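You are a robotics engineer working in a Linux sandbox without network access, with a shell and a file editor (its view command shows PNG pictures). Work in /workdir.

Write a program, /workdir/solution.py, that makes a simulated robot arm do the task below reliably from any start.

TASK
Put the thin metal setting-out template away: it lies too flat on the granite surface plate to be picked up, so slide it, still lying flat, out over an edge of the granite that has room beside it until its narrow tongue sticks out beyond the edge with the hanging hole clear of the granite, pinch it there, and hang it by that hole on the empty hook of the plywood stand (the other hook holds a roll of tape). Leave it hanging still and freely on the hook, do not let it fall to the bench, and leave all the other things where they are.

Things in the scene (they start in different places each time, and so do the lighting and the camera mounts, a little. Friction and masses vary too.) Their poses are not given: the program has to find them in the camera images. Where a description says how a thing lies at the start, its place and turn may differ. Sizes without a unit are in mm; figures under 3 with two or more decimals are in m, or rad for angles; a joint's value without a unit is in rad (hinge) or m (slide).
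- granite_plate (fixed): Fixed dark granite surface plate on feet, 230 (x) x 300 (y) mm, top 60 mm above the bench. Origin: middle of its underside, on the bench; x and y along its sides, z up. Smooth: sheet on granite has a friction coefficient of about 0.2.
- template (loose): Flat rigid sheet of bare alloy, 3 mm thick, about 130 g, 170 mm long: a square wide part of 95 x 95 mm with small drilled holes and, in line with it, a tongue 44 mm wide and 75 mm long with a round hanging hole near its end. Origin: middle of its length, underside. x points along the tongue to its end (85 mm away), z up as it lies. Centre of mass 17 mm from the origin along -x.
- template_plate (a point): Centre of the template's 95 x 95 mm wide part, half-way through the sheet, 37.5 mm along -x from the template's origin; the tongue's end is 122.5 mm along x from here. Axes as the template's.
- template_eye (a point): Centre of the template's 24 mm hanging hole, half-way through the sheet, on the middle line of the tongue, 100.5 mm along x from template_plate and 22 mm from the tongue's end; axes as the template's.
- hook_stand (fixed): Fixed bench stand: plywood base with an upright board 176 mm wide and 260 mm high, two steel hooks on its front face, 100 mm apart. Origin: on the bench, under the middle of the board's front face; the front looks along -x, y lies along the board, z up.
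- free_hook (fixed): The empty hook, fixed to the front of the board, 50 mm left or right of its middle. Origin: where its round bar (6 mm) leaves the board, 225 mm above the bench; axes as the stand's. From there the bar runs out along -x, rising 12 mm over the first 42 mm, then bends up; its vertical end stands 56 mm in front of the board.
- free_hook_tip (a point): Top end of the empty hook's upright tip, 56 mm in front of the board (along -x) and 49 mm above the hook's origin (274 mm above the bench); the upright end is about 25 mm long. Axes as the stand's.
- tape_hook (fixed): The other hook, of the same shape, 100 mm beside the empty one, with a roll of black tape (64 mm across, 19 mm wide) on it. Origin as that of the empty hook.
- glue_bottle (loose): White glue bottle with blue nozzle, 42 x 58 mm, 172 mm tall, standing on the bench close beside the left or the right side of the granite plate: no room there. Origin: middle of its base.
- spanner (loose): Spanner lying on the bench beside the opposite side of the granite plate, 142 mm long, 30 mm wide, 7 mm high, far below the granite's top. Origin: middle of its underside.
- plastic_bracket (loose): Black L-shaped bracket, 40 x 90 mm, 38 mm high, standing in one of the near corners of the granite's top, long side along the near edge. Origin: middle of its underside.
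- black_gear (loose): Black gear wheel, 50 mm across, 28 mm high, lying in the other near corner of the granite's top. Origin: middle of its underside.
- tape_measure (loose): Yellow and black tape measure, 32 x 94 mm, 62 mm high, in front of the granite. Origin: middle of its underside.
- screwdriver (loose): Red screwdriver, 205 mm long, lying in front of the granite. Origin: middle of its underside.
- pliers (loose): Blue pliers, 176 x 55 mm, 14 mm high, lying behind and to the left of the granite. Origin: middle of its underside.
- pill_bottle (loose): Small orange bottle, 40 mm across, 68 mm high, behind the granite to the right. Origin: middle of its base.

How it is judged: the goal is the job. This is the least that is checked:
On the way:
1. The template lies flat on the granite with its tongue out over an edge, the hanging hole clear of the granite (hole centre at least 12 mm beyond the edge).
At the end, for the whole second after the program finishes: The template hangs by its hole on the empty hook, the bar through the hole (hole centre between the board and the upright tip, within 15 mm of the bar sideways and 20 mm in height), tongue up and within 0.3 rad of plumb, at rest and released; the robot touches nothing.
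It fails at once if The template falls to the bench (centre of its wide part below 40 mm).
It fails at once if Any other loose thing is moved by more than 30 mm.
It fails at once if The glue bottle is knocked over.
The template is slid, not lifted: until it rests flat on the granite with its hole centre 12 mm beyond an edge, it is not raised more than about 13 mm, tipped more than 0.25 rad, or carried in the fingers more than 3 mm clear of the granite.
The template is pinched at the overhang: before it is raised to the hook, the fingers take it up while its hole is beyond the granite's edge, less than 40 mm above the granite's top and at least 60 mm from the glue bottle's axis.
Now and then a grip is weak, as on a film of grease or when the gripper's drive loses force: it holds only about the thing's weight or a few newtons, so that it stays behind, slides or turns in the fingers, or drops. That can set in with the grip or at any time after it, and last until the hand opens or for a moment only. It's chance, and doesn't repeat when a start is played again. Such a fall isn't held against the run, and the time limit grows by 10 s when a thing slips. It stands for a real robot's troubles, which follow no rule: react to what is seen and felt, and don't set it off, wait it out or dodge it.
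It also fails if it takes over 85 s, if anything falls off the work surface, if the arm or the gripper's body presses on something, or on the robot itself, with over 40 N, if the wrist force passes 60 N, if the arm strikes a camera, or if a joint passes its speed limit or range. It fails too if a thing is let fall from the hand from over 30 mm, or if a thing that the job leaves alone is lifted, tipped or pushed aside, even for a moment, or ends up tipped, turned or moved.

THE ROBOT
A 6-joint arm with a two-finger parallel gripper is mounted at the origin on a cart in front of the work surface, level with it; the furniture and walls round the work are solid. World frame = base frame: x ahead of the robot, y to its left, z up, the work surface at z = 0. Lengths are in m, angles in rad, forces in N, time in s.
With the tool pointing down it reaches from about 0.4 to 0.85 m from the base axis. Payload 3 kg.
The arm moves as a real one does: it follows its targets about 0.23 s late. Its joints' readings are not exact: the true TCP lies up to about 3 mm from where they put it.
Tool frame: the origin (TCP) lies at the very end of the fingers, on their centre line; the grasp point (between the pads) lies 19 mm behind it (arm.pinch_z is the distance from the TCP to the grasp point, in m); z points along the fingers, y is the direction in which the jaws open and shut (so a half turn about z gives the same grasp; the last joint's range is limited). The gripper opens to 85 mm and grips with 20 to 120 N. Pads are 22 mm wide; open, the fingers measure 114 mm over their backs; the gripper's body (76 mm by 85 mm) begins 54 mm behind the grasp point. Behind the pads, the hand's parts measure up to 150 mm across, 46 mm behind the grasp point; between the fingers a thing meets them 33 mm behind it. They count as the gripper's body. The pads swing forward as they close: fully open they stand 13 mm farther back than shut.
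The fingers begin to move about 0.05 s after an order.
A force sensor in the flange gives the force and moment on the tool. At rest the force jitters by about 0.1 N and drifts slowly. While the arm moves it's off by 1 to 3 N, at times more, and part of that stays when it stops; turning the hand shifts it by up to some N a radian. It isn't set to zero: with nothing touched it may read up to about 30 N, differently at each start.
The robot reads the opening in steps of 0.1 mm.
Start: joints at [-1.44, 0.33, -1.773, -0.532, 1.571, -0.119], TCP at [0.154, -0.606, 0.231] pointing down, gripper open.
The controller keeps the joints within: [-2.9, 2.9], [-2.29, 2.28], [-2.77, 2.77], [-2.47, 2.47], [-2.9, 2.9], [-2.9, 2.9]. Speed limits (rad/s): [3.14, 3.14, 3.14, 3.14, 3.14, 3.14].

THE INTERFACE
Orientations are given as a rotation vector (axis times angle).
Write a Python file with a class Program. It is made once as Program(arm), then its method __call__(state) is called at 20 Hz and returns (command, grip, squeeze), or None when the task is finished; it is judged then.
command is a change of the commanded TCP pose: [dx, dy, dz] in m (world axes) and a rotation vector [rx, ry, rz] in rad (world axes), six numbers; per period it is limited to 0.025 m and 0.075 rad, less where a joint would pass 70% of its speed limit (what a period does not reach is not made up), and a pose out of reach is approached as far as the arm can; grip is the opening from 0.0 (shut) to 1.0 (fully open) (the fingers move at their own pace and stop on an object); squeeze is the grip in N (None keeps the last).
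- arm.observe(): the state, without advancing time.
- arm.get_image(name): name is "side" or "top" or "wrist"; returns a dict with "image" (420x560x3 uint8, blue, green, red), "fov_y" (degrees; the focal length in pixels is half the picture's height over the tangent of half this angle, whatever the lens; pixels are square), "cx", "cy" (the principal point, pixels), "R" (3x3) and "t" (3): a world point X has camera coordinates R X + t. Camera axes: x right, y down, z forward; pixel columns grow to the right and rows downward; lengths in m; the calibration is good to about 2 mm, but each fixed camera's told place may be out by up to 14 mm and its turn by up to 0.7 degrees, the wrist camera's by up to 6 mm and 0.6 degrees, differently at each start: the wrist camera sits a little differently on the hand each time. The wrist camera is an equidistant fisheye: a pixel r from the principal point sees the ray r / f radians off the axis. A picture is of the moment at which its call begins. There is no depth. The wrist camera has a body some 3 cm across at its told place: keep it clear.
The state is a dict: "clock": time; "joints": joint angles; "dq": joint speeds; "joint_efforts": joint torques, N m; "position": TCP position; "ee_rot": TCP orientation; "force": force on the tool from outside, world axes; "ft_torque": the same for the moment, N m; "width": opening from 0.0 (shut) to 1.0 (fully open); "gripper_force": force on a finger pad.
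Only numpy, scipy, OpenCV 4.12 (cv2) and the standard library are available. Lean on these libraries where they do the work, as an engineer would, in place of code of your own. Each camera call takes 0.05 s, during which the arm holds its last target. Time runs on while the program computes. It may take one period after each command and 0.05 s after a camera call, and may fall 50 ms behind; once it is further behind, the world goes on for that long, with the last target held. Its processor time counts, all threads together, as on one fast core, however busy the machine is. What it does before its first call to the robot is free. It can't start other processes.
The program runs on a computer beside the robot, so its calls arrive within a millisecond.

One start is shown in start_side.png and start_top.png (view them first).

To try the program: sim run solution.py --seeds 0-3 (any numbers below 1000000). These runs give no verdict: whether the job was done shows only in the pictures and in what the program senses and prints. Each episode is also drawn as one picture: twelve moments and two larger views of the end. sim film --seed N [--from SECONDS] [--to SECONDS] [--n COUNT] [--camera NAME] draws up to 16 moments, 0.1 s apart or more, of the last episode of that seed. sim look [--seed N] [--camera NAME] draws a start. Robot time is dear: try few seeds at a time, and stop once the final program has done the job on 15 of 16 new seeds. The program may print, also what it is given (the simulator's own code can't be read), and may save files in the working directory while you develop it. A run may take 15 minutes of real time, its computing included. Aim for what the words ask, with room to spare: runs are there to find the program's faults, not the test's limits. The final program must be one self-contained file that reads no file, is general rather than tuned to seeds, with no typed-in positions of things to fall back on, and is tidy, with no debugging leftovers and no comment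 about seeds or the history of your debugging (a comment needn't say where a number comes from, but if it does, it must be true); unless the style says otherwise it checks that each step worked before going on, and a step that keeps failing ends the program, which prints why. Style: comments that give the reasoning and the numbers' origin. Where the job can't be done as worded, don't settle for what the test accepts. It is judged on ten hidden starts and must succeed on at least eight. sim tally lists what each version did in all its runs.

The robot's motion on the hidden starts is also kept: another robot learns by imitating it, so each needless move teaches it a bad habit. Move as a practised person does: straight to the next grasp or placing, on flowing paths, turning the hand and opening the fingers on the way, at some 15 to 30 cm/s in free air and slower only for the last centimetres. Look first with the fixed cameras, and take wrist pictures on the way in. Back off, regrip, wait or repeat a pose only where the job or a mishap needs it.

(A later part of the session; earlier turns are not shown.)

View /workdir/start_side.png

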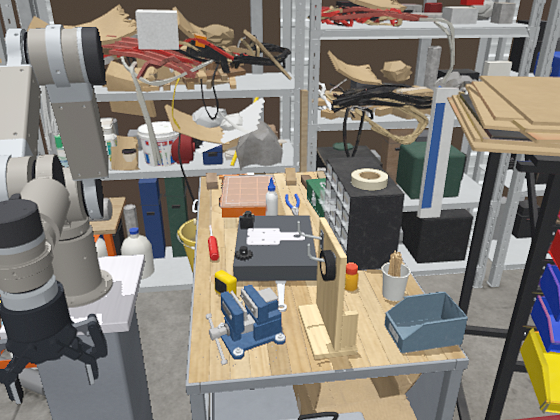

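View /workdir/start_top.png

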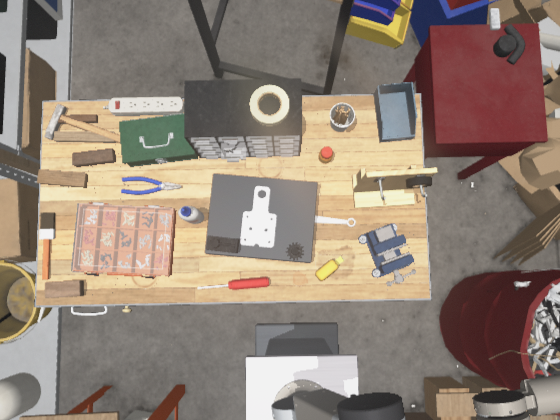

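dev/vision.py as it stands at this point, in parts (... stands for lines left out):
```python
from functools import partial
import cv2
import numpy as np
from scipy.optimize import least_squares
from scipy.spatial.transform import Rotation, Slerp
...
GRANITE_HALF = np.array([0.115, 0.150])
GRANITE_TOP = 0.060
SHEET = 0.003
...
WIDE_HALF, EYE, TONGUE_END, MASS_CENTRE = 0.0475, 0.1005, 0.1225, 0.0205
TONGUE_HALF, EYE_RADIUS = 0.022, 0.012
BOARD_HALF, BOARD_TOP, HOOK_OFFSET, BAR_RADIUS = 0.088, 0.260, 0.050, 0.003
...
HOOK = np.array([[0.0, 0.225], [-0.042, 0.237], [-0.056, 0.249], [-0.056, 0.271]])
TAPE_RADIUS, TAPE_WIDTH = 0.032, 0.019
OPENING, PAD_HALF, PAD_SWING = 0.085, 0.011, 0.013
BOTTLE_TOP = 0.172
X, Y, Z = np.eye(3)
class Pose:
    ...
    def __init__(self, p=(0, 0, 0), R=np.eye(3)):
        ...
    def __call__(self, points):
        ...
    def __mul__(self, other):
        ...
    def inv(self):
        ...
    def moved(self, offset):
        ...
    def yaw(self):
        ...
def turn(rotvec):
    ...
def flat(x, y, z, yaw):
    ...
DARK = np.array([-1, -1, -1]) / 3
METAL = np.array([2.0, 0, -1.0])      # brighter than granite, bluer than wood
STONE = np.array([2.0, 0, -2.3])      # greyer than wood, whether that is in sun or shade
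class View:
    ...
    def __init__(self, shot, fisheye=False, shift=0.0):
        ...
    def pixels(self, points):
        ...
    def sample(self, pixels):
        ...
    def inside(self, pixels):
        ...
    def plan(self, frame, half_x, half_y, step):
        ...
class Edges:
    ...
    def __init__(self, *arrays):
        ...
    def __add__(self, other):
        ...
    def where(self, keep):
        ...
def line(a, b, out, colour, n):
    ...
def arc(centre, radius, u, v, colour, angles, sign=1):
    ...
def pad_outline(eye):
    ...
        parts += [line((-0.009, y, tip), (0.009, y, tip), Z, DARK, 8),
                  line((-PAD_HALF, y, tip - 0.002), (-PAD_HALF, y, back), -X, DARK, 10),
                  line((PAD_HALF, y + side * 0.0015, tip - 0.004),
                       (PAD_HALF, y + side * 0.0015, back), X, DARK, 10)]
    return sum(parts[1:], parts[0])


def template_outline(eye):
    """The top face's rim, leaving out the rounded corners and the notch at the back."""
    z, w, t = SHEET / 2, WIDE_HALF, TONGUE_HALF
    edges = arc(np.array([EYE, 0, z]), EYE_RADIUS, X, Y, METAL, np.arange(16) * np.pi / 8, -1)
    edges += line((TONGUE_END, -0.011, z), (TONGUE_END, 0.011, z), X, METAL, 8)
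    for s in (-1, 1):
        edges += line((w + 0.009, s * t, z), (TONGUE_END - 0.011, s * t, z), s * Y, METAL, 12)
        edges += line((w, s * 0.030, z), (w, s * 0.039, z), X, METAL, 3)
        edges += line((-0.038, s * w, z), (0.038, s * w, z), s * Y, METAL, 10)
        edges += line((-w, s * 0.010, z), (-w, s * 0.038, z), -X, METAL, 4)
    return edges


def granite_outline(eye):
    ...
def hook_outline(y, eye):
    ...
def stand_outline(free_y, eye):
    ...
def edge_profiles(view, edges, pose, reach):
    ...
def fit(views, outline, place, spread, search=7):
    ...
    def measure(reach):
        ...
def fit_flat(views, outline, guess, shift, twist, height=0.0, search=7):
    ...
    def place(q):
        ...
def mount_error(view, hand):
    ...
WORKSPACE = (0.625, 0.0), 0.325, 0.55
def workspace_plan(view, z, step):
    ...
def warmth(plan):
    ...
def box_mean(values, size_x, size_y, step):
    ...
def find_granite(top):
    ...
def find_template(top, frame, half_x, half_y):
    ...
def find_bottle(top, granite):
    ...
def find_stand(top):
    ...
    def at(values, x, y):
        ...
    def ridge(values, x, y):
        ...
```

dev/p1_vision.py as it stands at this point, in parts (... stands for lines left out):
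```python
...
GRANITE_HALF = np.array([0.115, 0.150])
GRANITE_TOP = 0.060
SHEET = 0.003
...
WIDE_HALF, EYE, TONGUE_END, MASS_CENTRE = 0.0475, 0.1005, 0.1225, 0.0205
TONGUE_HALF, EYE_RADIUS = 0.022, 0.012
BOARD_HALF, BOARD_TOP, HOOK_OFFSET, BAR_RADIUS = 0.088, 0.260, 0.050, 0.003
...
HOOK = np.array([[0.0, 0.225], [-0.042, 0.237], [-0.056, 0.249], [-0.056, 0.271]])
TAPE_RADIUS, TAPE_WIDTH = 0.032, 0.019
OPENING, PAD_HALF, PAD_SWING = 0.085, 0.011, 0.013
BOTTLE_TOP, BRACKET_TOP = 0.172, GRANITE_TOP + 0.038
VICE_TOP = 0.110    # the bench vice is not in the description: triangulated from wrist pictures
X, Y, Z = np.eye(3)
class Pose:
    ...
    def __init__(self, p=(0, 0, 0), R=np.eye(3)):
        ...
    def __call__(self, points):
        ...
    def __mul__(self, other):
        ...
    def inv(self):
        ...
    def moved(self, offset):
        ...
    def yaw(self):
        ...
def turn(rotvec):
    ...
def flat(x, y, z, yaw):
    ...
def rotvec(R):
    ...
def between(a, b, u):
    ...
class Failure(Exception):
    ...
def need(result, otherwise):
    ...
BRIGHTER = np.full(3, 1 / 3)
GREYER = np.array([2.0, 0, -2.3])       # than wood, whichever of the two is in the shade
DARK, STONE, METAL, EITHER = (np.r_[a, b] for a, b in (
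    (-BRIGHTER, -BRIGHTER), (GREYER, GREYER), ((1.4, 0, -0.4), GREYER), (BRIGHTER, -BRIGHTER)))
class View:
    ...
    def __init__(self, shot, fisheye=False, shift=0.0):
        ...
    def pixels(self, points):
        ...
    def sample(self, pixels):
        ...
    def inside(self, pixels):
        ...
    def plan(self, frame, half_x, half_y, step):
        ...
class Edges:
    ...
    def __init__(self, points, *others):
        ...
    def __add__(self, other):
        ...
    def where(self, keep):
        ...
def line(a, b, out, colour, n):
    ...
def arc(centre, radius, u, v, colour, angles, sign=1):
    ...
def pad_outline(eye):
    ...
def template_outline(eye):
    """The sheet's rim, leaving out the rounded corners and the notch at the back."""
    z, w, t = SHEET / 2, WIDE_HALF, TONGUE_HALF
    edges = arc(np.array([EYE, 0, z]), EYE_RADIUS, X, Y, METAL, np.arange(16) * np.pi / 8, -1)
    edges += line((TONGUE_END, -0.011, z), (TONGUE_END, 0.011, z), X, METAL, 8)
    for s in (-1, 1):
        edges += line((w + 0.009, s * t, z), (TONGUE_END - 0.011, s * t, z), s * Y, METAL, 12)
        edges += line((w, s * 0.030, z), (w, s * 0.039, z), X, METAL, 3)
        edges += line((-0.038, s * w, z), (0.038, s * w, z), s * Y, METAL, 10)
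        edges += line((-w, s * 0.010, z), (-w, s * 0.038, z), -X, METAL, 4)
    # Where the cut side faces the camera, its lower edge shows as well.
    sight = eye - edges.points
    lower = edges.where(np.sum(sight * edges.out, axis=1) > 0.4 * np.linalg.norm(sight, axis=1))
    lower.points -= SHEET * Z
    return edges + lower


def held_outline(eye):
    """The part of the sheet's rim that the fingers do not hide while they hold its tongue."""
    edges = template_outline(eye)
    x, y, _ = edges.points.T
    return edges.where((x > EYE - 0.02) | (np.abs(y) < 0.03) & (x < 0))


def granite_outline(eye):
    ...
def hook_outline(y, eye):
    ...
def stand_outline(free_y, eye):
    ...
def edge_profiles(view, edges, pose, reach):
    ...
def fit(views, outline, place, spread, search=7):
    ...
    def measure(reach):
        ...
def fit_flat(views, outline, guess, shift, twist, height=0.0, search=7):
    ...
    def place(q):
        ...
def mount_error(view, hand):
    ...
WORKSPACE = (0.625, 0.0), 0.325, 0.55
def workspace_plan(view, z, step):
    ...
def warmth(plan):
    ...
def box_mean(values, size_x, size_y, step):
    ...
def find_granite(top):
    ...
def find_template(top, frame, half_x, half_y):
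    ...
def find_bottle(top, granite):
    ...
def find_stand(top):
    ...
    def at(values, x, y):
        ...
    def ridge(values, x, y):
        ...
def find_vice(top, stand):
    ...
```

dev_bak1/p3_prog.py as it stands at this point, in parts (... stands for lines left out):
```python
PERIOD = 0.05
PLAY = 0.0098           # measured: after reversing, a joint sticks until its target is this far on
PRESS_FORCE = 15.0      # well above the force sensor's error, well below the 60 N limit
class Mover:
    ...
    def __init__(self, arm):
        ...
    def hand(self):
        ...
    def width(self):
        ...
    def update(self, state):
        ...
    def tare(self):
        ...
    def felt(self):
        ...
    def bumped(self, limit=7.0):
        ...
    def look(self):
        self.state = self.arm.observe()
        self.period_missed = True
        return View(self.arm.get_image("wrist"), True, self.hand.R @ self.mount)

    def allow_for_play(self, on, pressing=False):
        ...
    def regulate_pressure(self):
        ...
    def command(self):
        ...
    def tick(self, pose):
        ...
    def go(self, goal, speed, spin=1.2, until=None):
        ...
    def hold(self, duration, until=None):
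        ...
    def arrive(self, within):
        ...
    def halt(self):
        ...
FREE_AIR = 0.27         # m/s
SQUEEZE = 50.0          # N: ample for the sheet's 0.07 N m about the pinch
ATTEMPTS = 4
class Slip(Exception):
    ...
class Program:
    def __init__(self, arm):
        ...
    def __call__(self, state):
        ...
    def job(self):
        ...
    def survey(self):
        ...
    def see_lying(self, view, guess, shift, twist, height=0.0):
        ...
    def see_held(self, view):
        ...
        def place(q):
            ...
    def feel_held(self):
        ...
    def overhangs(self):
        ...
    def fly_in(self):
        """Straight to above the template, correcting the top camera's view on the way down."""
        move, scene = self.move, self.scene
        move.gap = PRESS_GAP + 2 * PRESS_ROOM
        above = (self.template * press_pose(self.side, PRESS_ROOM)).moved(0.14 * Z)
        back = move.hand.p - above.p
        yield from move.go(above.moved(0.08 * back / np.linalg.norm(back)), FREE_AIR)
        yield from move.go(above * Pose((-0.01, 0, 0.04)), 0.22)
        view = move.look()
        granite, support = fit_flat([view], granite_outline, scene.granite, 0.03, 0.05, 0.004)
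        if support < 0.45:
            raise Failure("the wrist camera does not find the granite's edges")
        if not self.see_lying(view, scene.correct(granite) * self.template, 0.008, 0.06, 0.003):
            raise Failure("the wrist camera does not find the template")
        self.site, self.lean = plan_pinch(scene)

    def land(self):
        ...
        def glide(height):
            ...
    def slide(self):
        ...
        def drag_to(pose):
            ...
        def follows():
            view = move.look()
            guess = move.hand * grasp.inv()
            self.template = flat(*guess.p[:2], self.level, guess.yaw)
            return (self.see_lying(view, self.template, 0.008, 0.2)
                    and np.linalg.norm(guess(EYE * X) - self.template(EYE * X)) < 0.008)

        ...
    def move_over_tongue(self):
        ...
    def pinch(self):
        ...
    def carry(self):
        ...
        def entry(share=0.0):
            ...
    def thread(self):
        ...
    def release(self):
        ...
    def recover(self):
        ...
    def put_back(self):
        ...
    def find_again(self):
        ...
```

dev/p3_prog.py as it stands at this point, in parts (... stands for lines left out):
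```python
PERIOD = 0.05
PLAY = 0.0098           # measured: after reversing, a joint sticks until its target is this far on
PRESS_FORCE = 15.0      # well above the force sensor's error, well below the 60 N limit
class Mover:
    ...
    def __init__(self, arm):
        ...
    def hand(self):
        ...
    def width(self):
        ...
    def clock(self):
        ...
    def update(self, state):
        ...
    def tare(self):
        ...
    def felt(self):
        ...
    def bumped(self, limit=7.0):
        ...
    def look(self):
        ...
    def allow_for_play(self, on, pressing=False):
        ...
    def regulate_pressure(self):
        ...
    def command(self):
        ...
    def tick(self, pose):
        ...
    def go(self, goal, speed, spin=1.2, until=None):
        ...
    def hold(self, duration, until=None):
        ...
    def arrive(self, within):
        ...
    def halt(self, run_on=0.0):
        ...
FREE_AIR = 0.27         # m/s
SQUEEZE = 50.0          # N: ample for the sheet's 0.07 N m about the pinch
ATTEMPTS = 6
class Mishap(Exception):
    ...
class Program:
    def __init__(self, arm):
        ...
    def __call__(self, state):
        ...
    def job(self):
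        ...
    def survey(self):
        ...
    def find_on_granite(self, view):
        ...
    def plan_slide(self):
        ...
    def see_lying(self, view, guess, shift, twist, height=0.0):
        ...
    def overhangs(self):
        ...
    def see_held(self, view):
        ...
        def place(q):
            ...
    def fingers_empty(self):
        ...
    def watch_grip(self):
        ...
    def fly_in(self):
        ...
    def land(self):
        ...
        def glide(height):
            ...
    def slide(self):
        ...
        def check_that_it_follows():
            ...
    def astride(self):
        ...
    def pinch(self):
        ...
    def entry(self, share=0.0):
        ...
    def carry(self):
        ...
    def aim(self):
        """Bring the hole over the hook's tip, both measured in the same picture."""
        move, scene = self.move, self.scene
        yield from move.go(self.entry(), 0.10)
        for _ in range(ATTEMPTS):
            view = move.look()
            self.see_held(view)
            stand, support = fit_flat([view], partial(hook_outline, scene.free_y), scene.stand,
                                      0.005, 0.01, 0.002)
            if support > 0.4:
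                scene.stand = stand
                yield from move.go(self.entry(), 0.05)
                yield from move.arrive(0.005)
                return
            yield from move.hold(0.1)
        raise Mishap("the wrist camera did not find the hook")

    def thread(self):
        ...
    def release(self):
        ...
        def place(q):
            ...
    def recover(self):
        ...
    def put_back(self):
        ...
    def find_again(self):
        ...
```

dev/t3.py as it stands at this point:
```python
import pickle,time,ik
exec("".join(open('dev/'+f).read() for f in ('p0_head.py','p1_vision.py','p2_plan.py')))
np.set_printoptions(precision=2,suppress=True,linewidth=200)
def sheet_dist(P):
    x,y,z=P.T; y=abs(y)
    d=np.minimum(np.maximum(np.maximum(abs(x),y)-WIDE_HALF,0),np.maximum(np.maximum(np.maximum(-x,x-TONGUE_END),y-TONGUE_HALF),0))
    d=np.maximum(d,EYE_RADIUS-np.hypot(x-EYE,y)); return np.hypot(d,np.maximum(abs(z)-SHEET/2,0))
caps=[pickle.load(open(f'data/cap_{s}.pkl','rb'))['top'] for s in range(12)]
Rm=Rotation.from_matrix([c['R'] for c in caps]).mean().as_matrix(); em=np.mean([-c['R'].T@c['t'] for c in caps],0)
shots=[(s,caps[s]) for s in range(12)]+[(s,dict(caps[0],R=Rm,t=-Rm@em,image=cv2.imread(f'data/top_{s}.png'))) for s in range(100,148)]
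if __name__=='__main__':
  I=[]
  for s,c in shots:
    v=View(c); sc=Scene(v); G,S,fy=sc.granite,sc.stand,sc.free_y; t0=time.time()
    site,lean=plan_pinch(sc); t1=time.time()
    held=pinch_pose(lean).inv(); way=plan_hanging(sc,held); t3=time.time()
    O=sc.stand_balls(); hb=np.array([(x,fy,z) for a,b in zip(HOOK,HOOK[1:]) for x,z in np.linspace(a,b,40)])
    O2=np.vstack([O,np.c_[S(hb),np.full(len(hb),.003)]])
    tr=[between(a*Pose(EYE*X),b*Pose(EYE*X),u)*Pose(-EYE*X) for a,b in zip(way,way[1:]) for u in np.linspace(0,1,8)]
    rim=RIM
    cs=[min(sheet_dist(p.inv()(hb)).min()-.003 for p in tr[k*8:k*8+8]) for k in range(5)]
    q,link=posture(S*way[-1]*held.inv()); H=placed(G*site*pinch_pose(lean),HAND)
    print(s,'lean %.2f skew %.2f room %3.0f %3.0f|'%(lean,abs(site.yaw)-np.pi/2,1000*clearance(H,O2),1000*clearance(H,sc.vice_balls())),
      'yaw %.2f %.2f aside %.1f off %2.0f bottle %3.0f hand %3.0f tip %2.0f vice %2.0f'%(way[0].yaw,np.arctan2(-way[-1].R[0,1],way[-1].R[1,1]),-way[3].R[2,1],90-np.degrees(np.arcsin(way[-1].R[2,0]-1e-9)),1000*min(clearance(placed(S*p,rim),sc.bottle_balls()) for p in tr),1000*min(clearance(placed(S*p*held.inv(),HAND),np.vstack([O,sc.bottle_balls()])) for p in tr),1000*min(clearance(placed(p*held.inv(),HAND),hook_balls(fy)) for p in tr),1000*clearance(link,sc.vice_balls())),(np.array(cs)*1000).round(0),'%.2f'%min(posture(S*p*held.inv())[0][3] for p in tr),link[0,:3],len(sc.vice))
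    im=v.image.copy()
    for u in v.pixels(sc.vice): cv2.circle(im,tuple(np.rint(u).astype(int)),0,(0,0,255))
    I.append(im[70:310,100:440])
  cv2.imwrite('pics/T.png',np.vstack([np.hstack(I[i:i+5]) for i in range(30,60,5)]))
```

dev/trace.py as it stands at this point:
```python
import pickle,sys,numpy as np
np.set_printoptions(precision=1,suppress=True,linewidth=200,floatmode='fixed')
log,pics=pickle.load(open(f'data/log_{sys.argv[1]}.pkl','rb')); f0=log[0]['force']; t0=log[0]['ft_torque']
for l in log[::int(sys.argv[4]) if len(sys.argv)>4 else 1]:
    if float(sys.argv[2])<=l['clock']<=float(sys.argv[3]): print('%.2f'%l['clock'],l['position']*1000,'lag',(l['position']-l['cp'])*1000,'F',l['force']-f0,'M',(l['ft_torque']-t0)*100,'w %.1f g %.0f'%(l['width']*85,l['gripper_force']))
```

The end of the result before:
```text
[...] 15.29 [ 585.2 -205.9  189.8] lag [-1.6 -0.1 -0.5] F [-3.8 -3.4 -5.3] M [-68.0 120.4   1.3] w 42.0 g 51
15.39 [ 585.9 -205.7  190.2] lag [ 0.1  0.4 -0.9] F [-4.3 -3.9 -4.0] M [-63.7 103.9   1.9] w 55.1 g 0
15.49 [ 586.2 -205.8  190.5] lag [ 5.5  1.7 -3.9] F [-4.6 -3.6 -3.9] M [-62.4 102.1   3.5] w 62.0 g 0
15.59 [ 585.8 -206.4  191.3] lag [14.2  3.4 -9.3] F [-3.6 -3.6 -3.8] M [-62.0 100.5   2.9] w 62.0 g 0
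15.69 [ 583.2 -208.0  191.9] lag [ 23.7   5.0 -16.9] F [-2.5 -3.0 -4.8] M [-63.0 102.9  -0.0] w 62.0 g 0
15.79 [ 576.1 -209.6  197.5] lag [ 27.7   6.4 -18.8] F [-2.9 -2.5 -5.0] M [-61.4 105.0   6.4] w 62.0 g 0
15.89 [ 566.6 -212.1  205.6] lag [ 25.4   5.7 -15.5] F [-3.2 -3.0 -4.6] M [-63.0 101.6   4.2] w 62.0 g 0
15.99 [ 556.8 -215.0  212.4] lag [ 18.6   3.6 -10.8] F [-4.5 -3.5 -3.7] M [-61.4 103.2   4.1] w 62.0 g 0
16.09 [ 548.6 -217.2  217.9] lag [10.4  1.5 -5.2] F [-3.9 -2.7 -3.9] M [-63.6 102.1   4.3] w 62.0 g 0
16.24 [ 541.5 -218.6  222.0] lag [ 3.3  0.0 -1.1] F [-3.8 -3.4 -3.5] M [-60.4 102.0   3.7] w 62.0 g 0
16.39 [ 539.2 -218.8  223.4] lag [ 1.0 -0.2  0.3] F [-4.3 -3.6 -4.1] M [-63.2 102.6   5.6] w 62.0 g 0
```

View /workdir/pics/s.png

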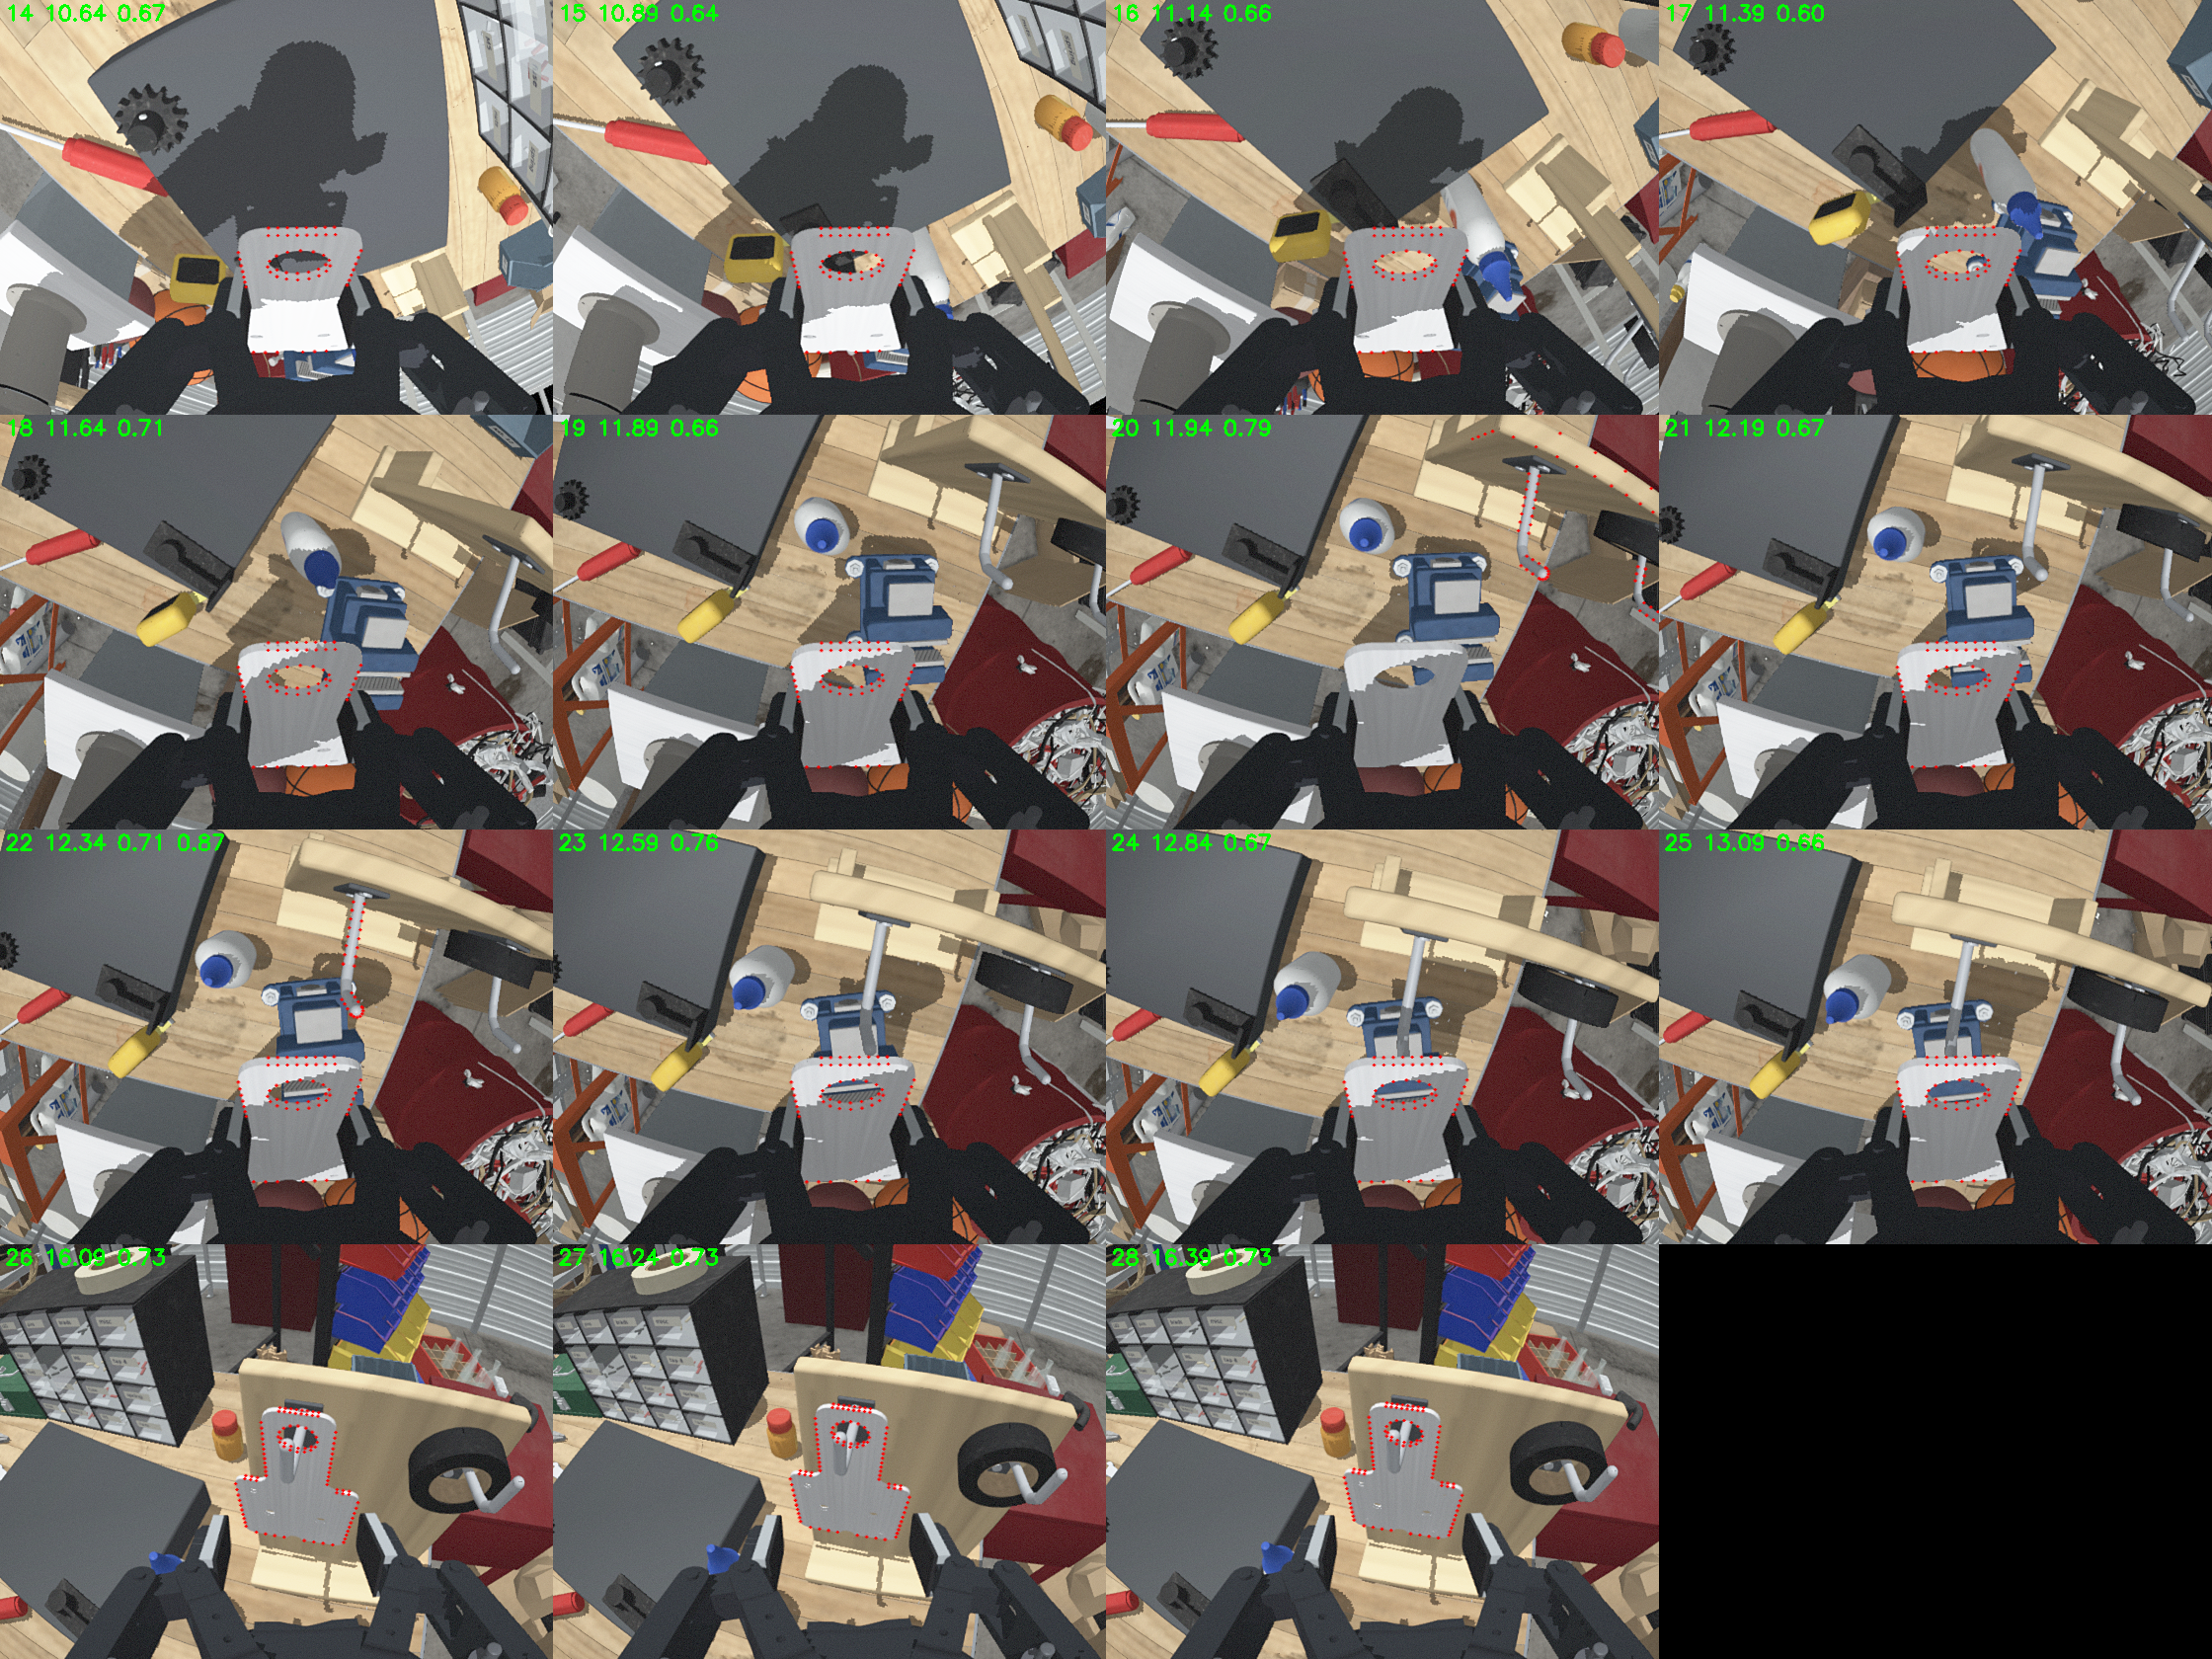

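```bash
cd /workdir && python3 - <<'EOF'
p=open('dev/p1_vision.py').read()
p=p.replace('''def template_outline(eye):
    """The sheet's rim, leaving out the rounded corners and the notch at the back."""
''','''def template_outline(eye, creases=True):
    """The sheet's rim, leaving out the rounded corners and the notch at the back."""
''')
p=p.replace('''    # Where the cut side faces the camera, its lower edge shows as well.
    sight = eye - edges.points
    lower = edges.where(np.sum(sight * edges.out, axis=1) > 0.4 * np.linalg.norm(sight, axis=1))
    lower.points -= SHEET * Z
    return edges + lower
''','''    # Where the cut side faces the camera, its lower edge is the outline, the upper a crease.
    sight = eye - edges.points
    facing = np.sum(sight * edges.out, axis=1) > 0.4 * np.linalg.norm(sight, axis=1)
    lower = edges.where(facing)
    lower.points -= SHEET * Z
    return edges.where(~facing | creases) + lower
''')
p=p.replace("    edges = template_outline(eye)\n    x, y, _","    edges = template_outline(eye, creases=False)\n    x, y, _")
open('dev/p1_vision.py','w').write(p)
p=open('dev/p3_prog.py').read()
p=p.replace('''        self.state = self.arm.observe()
        self.period_missed, self.looked = True, self.clock
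        return View(self.arm.get_image("wrist"), True, self.hand.R @ self.mount)
''','''        """A wrist picture. It takes up a period, in which no second one is taken."""
        if not self.period_missed:
            self.state = self.arm.observe()
            self.period_missed, self.looked = True, self.clock
            self.view = View(self.arm.get_image("wrist"), True, self.hand.R @ self.mount)
        return self.view
''')
p=p.replace('''            view = move.look()
            self.see_held(view)
            stand, support = fit_flat([view], partial(hook_outline, scene.free_y), scene.stand,
                                      0.005, 0.01, 0.002)''','''            stand, support = fit_flat([move.look()], partial(hook_outline, scene.free_y),
                                      scene.stand, 0.005, 0.01, 0.002)''')
p=p.replace('''"""Bring the hole over the hook's tip, both measured in the same picture."""''','''"""Bring the hole over the hook's tip. One camera measures both, so its errors cancel."""''')
open('dev/p3_prog.py','w').write(p)
EOF
cat > dev/t5.py <<'EOF'
import pickle,sys
exec("".join(open('dev/'+f).read() for f in ('p0_head.py','p1_vision.py','p2_plan.py')))
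np.set_printoptions(precision=1,suppress=True,linewidth=200)
log,pics=pickle.load(open(f'data/log_{sys.argv[1]}.pkl','rb'))
H=lambda p:Pose(p['st']['position'],turn(p['st']['ee_rot']))
m,_=mount_error(View(pics[0],True),H(pics[0])); V=lambda p:View(p,True,H(p).R@m)
for name,ol in (('sil',held_outline),('crease',lambda e:(lambda E:E.where((E.points[:,0]>EYE-.02)|(abs(E.points[:,1])<.03)&(E.points[:,0]<0)))(template_outline(e)))):
  held=pinch_pose(float(sys.argv[2])).inv()
  for p in pics:
    if p['st']['gripper_force']<40: continue
    pv=held(PINCH_AT*X); pl=lambda q:Pose(pv+(q[0],q[3],q[1]),turn((0,q[2],q[4])))*Pose(-pv)*held
    q,s=fit([V(p)],ol,lambda q:H(p)*pl(q),(.003,.003,.06,.002,.02),4); held=pl(q); mv=pinch_pose(float(sys.argv[2]))*held
    # a wrong guess, to see what chance support is
    bad=Pose(pv,turn((0,.35,0)))*Pose(-pv)*held
    _,sb=fit([V(p)],ol,lambda q:H(p)*Pose(pv+(q[0],q[3],q[1]),turn((0,q[2],q[4])))*Pose(-pv)*bad,(.003,.003,.06,.002,.02),4)
    print(name,'%.2f'%p['st']['clock'],'eye',(mv(EYE*X)-EYE*X)*1000,'rot',rotvec(mv.R)*1000,'%.2f bad %.2f'%(s,sb))
EOF
export OMP_NUM_THREADS=1; python3 dev/t5.py 0 .58; python3 dev/t5.py 5 .58
cat > dev/t6.py <<'EOF'
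exec(open('dev/t3.py').read().split("if __name__")[0])
for s,c in shots:
    v=View(c); sc=Scene(v); site,lean=plan_pinch(sc); held=pinch_pose(lean).inv(); way=plan_hanging(sc,held)
    pp=sc.granite*site*pinch_pose(lean); lifted=pp.moved(.065*Z)
    ent=lambda u:(sc.stand*way[0]*held.inv()).moved(u*sc.stand.R@(-.06,.04,.02))
    t0=time.time(); via=plan_carry(sc,lifted,ent(1),held); dt=time.time()-t0
    P=[pp]*6
    for g,sp in ((lifted,.18),(via,.24),(ent(1),.24),(ent(0),.1)):
        a=P[-1]; n=max(1,round(max(np.linalg.norm(g.p-a.p)/sp,np.linalg.norm(rotvec(g.R@a.R.T))/1.1)/.05)); P+=[between(a,g,k/n) for k in range(1,n+1)]
    P+=[P[-1]]*10
    Q=[];h=pp
    for i in range(6,len(P)):
        w=P[i-5:i+1]; t=Pose(np.mean([x.p for x in w],0),Rotation.from_matrix([x.R for x in w]).mean().as_matrix()); h=between(h,t,.33); Q.append(h)
    sheet=placed(held,RIM); cl=lambda B,O:1000*min(clearance(placed(h,B),O) for h in Q)
    def corner(h):
        p=sc.granite.inv()(h(sheet[:,:3])); inside=(p[:,0]<-.05)&(p[:,0]>-.125)&(abs(p[:,1])<.16); return (p[inside,2]-BRACKET_TOP).min(initial=1)
    q=np.array([posture(h)[0] for h in Q])
    print(s,'side %2d'%np.sign(site.p[1]),'via',((via.p-between(lifted,ent(1),.45).p)*1000).round(),'hand: stand %3.0f bottle %3.0f vice %3.0f'%(cl(HAND,sc.stand_balls()),cl(HAND,sc.bottle_balls()),cl(HAND,sc.vice_balls())),
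      'sheet: stand %3.0f bottle %3.0f vice %3.0f corner %3.0f'%(cl(sheet,sc.stand_balls()),cl(sheet,sc.bottle_balls()),cl(sheet,sc.vice_balls()),1000*min(map(corner,Q))),'T %.1f cpu %.0f ms'%(len(P)*.05-.8,dt*1000),'q6 %.2f %.2f q4 %.2f q3 %.2f'%(q[:,5].min(),q[:,5].max(),q[:,3].min(),q[:,2].min()))
EOF
python3 dev/t6.py
```

```text
sil 9.39 eye [-0.5  0.1 -1.7] rot [ 5.4 16.5  8.2] 0.80 bad 0.30
sil 9.64 eye [-0.6  0.1 -1.3] rot [5.7 0.7 8.8] 0.89 bad 0.41
sil 9.89 eye [-0.6  0.1 -1.3] rot [6.2 2.9 9.6] 0.89 bad 0.34
sil 10.14 eye [-0.6  0.1 -1.3] rot [5.2 3.5 8.1] 0.89 bad 0.39
sil 10.39 eye [-0.5  0.1 -1.3] rot [6.1 2.1 9.5] 0.86 bad 0.30
sil 10.64 eye [-0.6  0.1 -1.3] rot [6.1 3.2 9.5] 0.89 bad 0.32
sil 10.89 eye [-0.9  0.1 -1.4] rot [ 7.2  3.8 11.1] 0.84 bad 0.32
sil 11.14 eye [-0.8  0.1 -1.4] rot [ 6.9  3.3 10.7] 0.86 bad 0.23
sil 11.39 eye [-0.7  0.1 -1.3] rot [6.3 3.  9.7] 0.80 bad 0.23
sil 11.64 eye [-0.7  0.1 -1.3] rot [6.4 3.  9.8] 0.84 bad 0.16
sil 11.89 eye [-0.9  0.  -1.5] rot [ 7.8  3.2 12. ] 0.70 bad 0.20
sil 11.94 eye [-0.7  0.1 -1.3] rot [ 8.4  2.7 13. ] 0.68 bad 0.16
sil 12.19 eye [-0.1  0.  -1. ] rot [6.4 1.1 9.9] 0.70 bad 0.27
sil 12.34 eye [-0.9  0.1 -1.5] rot [ 7.8  2.9 12. ] 0.75 bad 0.32
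sil 12.59 eye [-0.7  0.1 -1.3] rot [ 7.7  2.6 11.9] 0.80 bad 0.20
sil 12.84 eye [-0.7  0.1 -1.3] rot [ 7.5  2.2 11.7] 0.75 bad 0.25
sil 13.09 eye [-0.5  0.1 -1.2] rot [ 7.3  1.8 11.3] 0.70 bad 0.25
crease 9.39 eye [-0.5  0.1 -1.7] rot [ 5.4 16.5  8.2] 0.60 bad 0.36
crease 9.64 eye [-0.6  0.1 -1.3] rot [5.7 0.7 8.8] 0.67 bad 0.39
crease 9.89 eye [-0.6  0.1 -1.3] rot [6.2 2.9 9.6] 0.67 bad 0.34
crease 10.14 eye [-0.6  0.1 -1.3] rot [5.2 3.5 8.1] 0.67 bad 0.42
crease 10.39 eye [-0.5  0.1 -1.3] rot [6.1 2.1 9.5] 0.66 bad 0.31
crease 10.64 eye [-0.6  0.1 -1.3] rot [6.1 3.2 9.5] 0.67 bad 0.27
crease 10.89 eye [-0.9  0.1 -1.4] rot [ 7.2  3.8 11.1] 0.64 bad 0.29
crease 11.14 eye [-0.8  0.1 -1.4] rot [ 6.9  3.3 10.7] 0.66 bad 0.20
crease 11.39 eye [-0.7  0.1 -1.3] rot [6.3 3.  9.7] 0.60 bad 0.19
crease 11.64 eye [-0.6  0.1 -1.3] rot [6.3 3.  9.8] 0.71 bad 0.19
crease 11.89 eye [-0.8  0.  -1.4] rot [ 6.7  3.  10.3] 0.66 bad 0.17
crease 11.94 eye [-0.7  0.1 -1.3] rot [ 7.   2.8 10.8] 0.66 bad 0.19
crease 12.19 eye [-0.1  0.  -1. ] rot [5.7 1.2 8.9] 0.67 bad 0.22
crease 12.34 eye [-0.9  0.1 -1.5] rot [ 7.3  3.  11.3] 0.71 bad 0.27
crease 12.59 eye [-0.7  0.1 -1.3] rot [ 7.1  2.8 10.9] 0.78 bad 0.19
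crease 12.84 eye [-0.6  0.1 -1.3] rot [ 6.8  2.5 10.5] 0.69 bad 0.25
crease 13.09 eye [-0.5  0.1 -1.2] rot [ 6.6  1.9 10.2] 0.66 bad 0.20
sil 10.05 eye [-1.8 -0.1 -1.8] rot [-1.2 -4.  -1.9] 0.91 bad 0.34
sil 10.40 eye [-1.9 -0.  -1.9] rot [-1.1 -3.5 -1.7] 0.93 bad 0.34
sil 10.75 eye [-1.7 -0.1 -1.8] rot [-1.  -4.  -1.6] 0.93 bad 0.43
sil 11.15 eye [-2.  -0.1 -2. ] rot [-1.4 -3.2 -2.1] 0.84 bad 0.25
sil 11.55 eye [-2. -0. -2.] rot [-0.8 -6.3 -1.2] 0.82 bad 0.32
sil 11.90 eye [-1.9 -0.  -1.9] rot [-1.3 -3.2 -2. ] 0.82 bad 0.34
sil 12.30 eye [-1.6 -0.1 -1.8] rot [-0.5 -4.  -0.8] 0.70 bad 0.27
sil 15.30 eye [-2.  -0.2 -2.7] rot [-3.5 17.6 -5.4] 0.66 bad 0.16
crease 10.05 eye [-1.8 -0.1 -1.8] rot [-1.2 -3.9 -1.9] 0.91 bad 0.24
crease 10.40 eye [-1.9 -0.  -1.9] rot [-1.4 -3.4 -2.1] 0.95 bad 0.27
crease 10.75 eye [-1.8 -0.  -1.8] rot [-1.3 -3.9 -2. ] 0.95 bad 0.24
crease 11.15 eye [-2.  -0.1 -2. ] rot [-1.5 -3.  -2.3] 0.88 bad 0.22
crease 11.55 eye [-2. -0. -2.] rot [-1.3 -6.  -1.9] 0.72 bad 0.22
crease 11.90 eye [-2.1 -0.  -2. ] rot [-1.2 -2.6 -1.8] 0.64 bad 0.31
crease 12.30 eye [-1.6 -0.1 -1.8] rot [-0.3 -4.  -0.4] 0.59 bad 0.29
crease 15.30 eye [-2.  -0.2 -2.6] rot [-2.3 16.6 -3.6] 0.69 bad 0.19
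0 side  1 via [0. 0. 0.] hand: stand  44 bottle  74 vice 157 sheet: stand  53 bottle  49 vice 108 corner  24 T 3.0 cpu 2 ms q6 -0.94 -0.72 q4 -0.45 q3 -2.01
1 side -1 via [-25.   0.   0.] hand: stand  33 bottle 328 vice  51 sheet: stand  53 bottle 219 vice  78 corner  20 T 2.5 cpu 3 ms q6 -0.45 0.95 q4 -0.72 q3 -2.08
2 side -1 via [0. 0. 0.] hand: stand  42 bottle 335 vice  19 sheet: stand  39 bottle 228 vice  20 corner  36 T 2.9 cpu 2 ms q6 -0.80 1.22 q4 -1.04 q3 -2.09
3 side -1 via [-80.   0.   0.] hand: stand  20 bottle 330 vice  56 sheet: stand  53 bottle 229 vice  62 corner  19 T 3.1 cpu 10 ms q6 -0.97 1.51 q4 -1.23 q3 -2.40
4 side -1 via [0. 0. 0.] hand: stand  42 bottle 329 vice  21 sheet: stand  53 bottle 221 vice  64 corner  29 T 2.9 cpu 2 ms q6 -0.59 1.28 q4 -1.16 q3 -2.30
5 side -1 via [-80.   0.   0.] hand: stand  23 bottle 329 vice  24 sheet: stand  53 bottle 222 vice  47 corner  13 T 2.8 cpu 10 ms q6 -0.60 0.93 q4 -0.67 q3 -2.01
6 side  1 via [0. 0. 0.] hand: stand  36 bottle  62 vice 150 sheet: stand  32 bottle  42 vice  95 corner  24 T 3.2 cpu 2 ms q6 -1.05 -0.62 q4 -0.64 q3 -1.95
7 side  1 via [0. 0. 0.] hand: stand  50 bottle  73 vice 158 sheet: stand  56 bottle  61 vice 108 corner  19 T 3.0 cpu 2 ms q6 -0.99 -0.52 q4 -0.51 q3 -1.94
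8 side -1 via [-50.   0.   0.] hand: stand  24 bottle 333 vice  49 sheet: stand  53 bottle 225 vice  69 corner  19 T 2.8 cpu 5 ms q6 -0.71 1.04 q4 -0.74 q3 -2.00
9 side -1 via [-50.   0.   0.] hand: stand  50 bottle 332 vice  48 sheet: stand  56 bottle 225 vice  70 corner  20 T 2.7 cpu 5 ms q6 -0.55 1.05 q4 -0.75 q3 -1.99
10 side  1 via [0. 0. 0.] hand: stand  44 bottle  75 vice 163 sheet: stand  53 bottle  60 vice 108 corner  24 T 3.0 cpu 1 ms q6 -0.94 -0.60 q4 -0.48 q3 -1.92
11 side -1 via [-50.   0.   0.] hand: stand  50 bottle 332 vice  32 sheet: stand  56 bottle 224 vice  62 corner  20 T 2.5 cpu 4 ms q6 -0.46 0.92 q4 -0.70 q3 -2.09
100 side  1 via [0. 0. 0.] hand: stand  41 bottle  87 vice 171 sheet: stand  48 bottle  56 vice 100 corner  25 T 2.8 cpu 1 ms q6 -0.94 -0.71 q4 -0.50 q3 -1.92
101 side  1 via [0. 0. 0.] hand: stand  41 bottle  79 vice 162 sheet: stand  48 bottle  44 vice  96 corner  29 T 2.9 cpu 2 ms q6 -0.94 -0.87 q4 -0.54 q3 -2.01
102 side  1 via [0. 0. 0.] hand: stand  41 bottle  83 vice 177 sheet: stand  48 bottle  54 vice 108 corner  25 T 2.9 cpu 2 ms q6 -1.04 -0.83 q4 -0.65 q3 -1.96
103 side -1 via [-25.   0.   0.] hand: stand  27 bottle 328 vice  38 sheet: stand  44 bottle 219 vice  73 corner  19 T 2.8 cpu 3 ms q6 -0.69 1.10 q4 -0.86 q3 -2.12
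104 side -1 via [-80.   0.   0.] hand: stand  21 bottle 335 vice  20 sheet: stand  53 bottle 228 vice  51 corner  20 T 2.8 cpu 11 ms q6 -0.76 0.99 q4 -0.66 q3 -1.90
105 side  1 via [0. 0. 0.] hand: stand  41 bottle  79 vice 178 sheet: stand  48 bottle  51 vice 108 corner  25 T 2.9 cpu 2 ms q6 -1.04 -0.74 q4 -0.56 q3 -1.85
106 side  1 via [0. 0. 0.] hand: stand  41 bottle  79 vice 160 sheet: stand  48 bottle  48 vice  91 corner  25 T 2.9 cpu 1 ms q6 -1.02 -0.89 q4 -0.61 q3 -2.02
107 side -1 via [-80.   0.   0.] hand: stand  33 bottle 332 vice  26 sheet: stand  53 bottle 225 vice  57 corner  20 T 2.9 cpu 9 ms q6 -0.56 1.17 q4 -0.86 q3 -2.02
108 side -1 via [-25.   0.   0.] hand: stand  49 bottle 333 vice  23 sheet: stand  56 bottle 225 vice  56 corner  20 T 2.5 cpu 3 ms q6 -0.46 0.94 q4 -0.70 q3 -2.06
109 side  1 via [0. 0. 0.] hand: stand  37 bottle  55 vice 141 sheet: stand  36 bottle  49 vice  95 corner  24 T 3.4 cpu 1 ms q6 -0.95 -0.76 q4 -0.53 q3 -2.10
110 side  1 via [0. 0. 0.] hand: stand  41 bottle  57 vice 141 sheet: stand  35 bottle  41 vice  96 corner  24 T 3.3 cpu 2 ms q6 -0.92 -0.54 q4 -0.48 q3 -2.02
111 side -1 via [-80.   0.   0.] hand: stand  23 bottle 339 vice  20 sheet: stand  53 bottle 232 vice  49 corner  20 T 2.8 cpu 11 ms q6 -0.77 1.00 q4 -0.65 q3 -1.88
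112 side -1 via [-50.   0.   0.] hand: stand  28 bottle 331 vice  23 sheet: stand  53 bottle 224 vice  53 corner  25 T 2.8 cpu 5 ms q6 -0.71 0.93 q4 -0.63 q3 -1.95
113 side -1 via [-80.   0.   0.] hand: stand  26 bottle 327 vice  19 sheet: stand  53 bottle 220 vice  53 corner  20 T 2.9 cpu 24 ms q6 -0.51 1.29 q4 -1.05 q3 -2.15
114 side -1 via [-50.   0.   0.] hand: stand  50 bottle 332 vice  28 sheet: stand  56 bottle 224 vice  78 corner  19 T 2.7 cpu 6 ms q6 -0.49 1.04 q4 -0.81 q3 -2.11
115 side -1 via [-25.   0.   0.] hand: stand  39 bottle 331 vice  30 sheet: stand  53 bottle 224 vice  71 corner  19 T 2.8 cpu 3 ms q6 -0.57 0.98 q4 -0.74 q3 -2.08
116 side -1 via [-50.   0.  25.] hand: stand  44 bottle 335 vice  53 sheet: stand  53 bottle 227 vice  83 corner  27 T 2.8 cpu 9 ms q6 -0.50 1.11 q4 -0.84 q3 -2.06
117 side -1 via [-50.   0.   0.] hand: stand  20 bottle 331 vice  26 sheet: stand  53 bottle 224 vice  52 corner  25 T 2.9 cpu 5 ms q6 -0.67 1.19 q4 -0.89 q3 -2.04
118 side  1 via [0. 0. 0.] hand: stand  31 bottle  62 vice 147 sheet: stand  32 bottle  63 vice 102 corner  24 T 3.4 cpu 2 ms q6 -0.89 -0.70 q4 -0.41 q3 -2.06
119 side -1 via [-50.   0.   0.] hand: stand  44 bottle 328 vice  19 sheet: stand  53 bottle 221 vice  75 corner  25 T 3.1 cpu 5 ms q6 -0.79 1.35 q4 -1.18 q3 -2.27
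120 side  1 via [0. 0. 0.] hand: stand  44 bottle  74 vice 162 sheet: stand  53 bottle  53 vice 102 corner  24 T 3.0 cpu 2 ms q6 -1.05 -0.70 q4 -0.61 q3 -1.95
121 side -1 via [-50.   0.   0.] hand: stand  19 bottle 320 vice  19 sheet: stand  53 bottle 223 vice  46 corner  26 T 2.8 cpu 4 ms q6 -0.73 1.28 q4 -1.10 q3 -2.27
122 side  1 via [0. 0. 0.] hand: stand  49 bottle  59 vice 148 sheet: stand  44 bottle  31 vice  92 corner  28 T 3.3 cpu 1 ms q6 -0.95 -0.66 q4 -0.51 q3 -1.93
123 side -1 via [-50.   0.   0.] hand: stand  24 bottle 331 vice  24 sheet: stand  53 bottle 223 vice  51 corner  13 T 2.7 cpu 4 ms q6 -0.68 0.94 q4 -0.64 q3 -1.95
124 side  1 via [0. 0. 0.] hand: stand  32 bottle  63 vice 149 sheet: stand  32 bottle  15 vice  85 corner  28 T 3.4 cpu 2 ms q6 -1.02 -0.93 q4 -0.66 q3 -2.04
125 side -1 via [-50.   0.   0.] hand: stand  23 bottle 333 vice  23 sheet: stand  44 bottle 228 vice  56 corner  25 T 3.1 cpu 5 ms q6 -0.90 1.41 q4 -1.15 q3 -2.16
126 side -1 via [-50.   0.   0.] hand: stand  41 bottle 335 vice  28 sheet: stand  53 bottle 228 vice  75 corner  25 T 3.0 cpu 5 ms q6 -0.60 1.28 q4 -1.01 q3 -2.11
127 side -1 via [-80.   0.   0.] hand: stand  22 bottle 334 vice  53 sheet: stand  56 bottle 228 vice  64 corner  20 T 2.8 cpu 23 ms q6 -0.50 1.20 q4 -0.87 q3 -1.99
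128 side -1 via [-50.   0.   0.] hand: stand  29 bottle 330 vice  38 sheet: stand  56 bottle 223 vice  74 corner  20 T 2.7 cpu 5 ms q6 -0.32 1.14 q4 -0.81 q3 -1.97
129 side -1 via [-25.   0.   0.] hand: stand  42 bottle 333 vice  19 sheet: stand  53 bottle 226 vice  41 corner  26 T 2.8 cpu 3 ms q6 -0.65 1.01 q4 -0.84 q3 -2.11
130 side  1 via [0. 0. 0.] hand: stand  44 bottle  74 vice 161 sheet: stand  53 bottle  54 vice 101 corner  24 T 3.0 cpu 2 ms q6 -1.03 -0.67 q4 -0.56 q3 -1.89
131 side -1 via [-25.   0.   0.] hand: stand  46 bottle 326 vice  27 sheet: stand  56 bottle 219 vice  78 corner  19 T 2.8 cpu 3 ms q6 -0.42 1.14 q4 -0.88 q3 -2.09
132 side -1 via [-80.   0.   0.] hand: stand  44 bottle 330 vice  61 sheet: stand  53 bottle 224 vice  81 corner  20 T 2.9 cpu 10 ms q6 -0.69 1.34 q4 -1.04 q3 -2.10
133 side -1 via [-50.   0.   0.] hand: stand  44 bottle 327 vice  21 sheet: stand  53 bottle 220 vice  62 corner  25 T 2.9 cpu 4 ms q6 -0.80 1.07 q4 -0.88 q3 -2.17
134 side -1 via [-25.   0.   0.] hand: stand  44 bottle 332 vice  42 sheet: stand  53 bottle 226 vice  69 corner  26 T 2.9 cpu 3 ms q6 -0.77 1.28 q4 -1.15 q3 -2.26
135 side -1 via [0. 0. 0.] hand: stand  44 bottle 333 vice  26 sheet: stand  56 bottle 225 vice  53 corner  20 T 2.5 cpu 2 ms q6 -0.31 1.12 q4 -0.85 q3 -2.07
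136 side  1 via [0. 0. 0.] hand: stand  44 bottle  77 vice 167 sheet: stand  53 bottle  72 vice 106 corner  24 T 3.0 cpu 1 ms q6 -0.97 -0.60 q4 -0.46 q3 -1.90
137 side -1 via [-50.   0.   0.] hand: stand  20 bottle 335 vice  19 sheet: stand  47 bottle 228 vice  35 corner  25 T 2.9 cpu 5 ms q6 -0.96 1.01 q4 -0.76 q3 -2.03
138 side  1 via [0. 0. 0.] hand: stand  40 bottle  87 vice 164 sheet: stand  38 bottle  45 vice  92 corner  25 T 2.8 cpu 2 ms q6 -1.13 -0.99 q4 -0.73 q3 -1.99
139 side -1 via [-50.   0.   0.] hand: stand  50 bottle 328 vice  28 sheet: stand  56 bottle 220 vice  79 corner  19 T 2.8 cpu 5 ms q6 -0.58 1.16 q4 -0.98 q3 -2.22
140 side -1 via [-50.   0.   0.] hand: stand  22 bottle 330 vice  19 sheet: stand  43 bottle 223 vice  56 corner  24 T 3.0 cpu 6 ms q6 -0.85 1.24 q4 -1.01 q3 -2.17
141 side -1 via [-50.   0.   0.] hand: stand  26 bottle 332 vice  20 sheet: stand  53 bottle 224 vice  39 corner  19 T 2.8 cpu 6 ms q6 -0.75 1.09 q4 -0.91 q3 -2.19
142 side -1 via [-80.   0.   0.] hand: stand  21 bottle 334 vice  23 sheet: stand  53 bottle 227 vice  38 corner  19 T 3.0 cpu 11 ms q6 -0.84 1.14 q4 -0.93 q3 -2.17
143 side -1 via [-80.   0.   0.] hand: stand  33 bottle 328 vice  14 sheet: stand  53 bottle 226 vice  38 corner  20 T 2.9 cpu 24 ms q6 -0.57 1.26 q4 -0.97 q3 -2.18
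144 side -1 via [-50.   0.   0.] hand: stand  49 bottle 333 vice  33 sheet: stand  56 bottle 226 vice  58 corner  26 T 2.8 cpu 4 ms q6 -0.56 1.07 q4 -0.78 q3 -2.02
145 side  1 via [0. 0. 0.] hand: stand  41 bottle  80 vice 169 sheet: stand  48 bottle  61 vice 108 corner  25 T 2.9 cpu 1 ms q6 -0.91 -0.67 q4 -0.38 q3 -1.92
146 side  1 via [0. 0. 0.] hand: stand  50 bottle  70 vice 157 sheet: stand  56 bottle  63 vice 108 corner  24 T 3.1 cpu 2 ms q6 -0.99 -0.61 q4 -0.51 q3 -1.97
147 side  1 via [0. 0. 0.] hand: stand  24 bottle  61 vice 137 sheet: stand  26 bottle  63 vice  95 corner  18 T 3.6 cpu 1 ms q6 -0.97 -0.72 q4 -0.50 q3 -2.10
```

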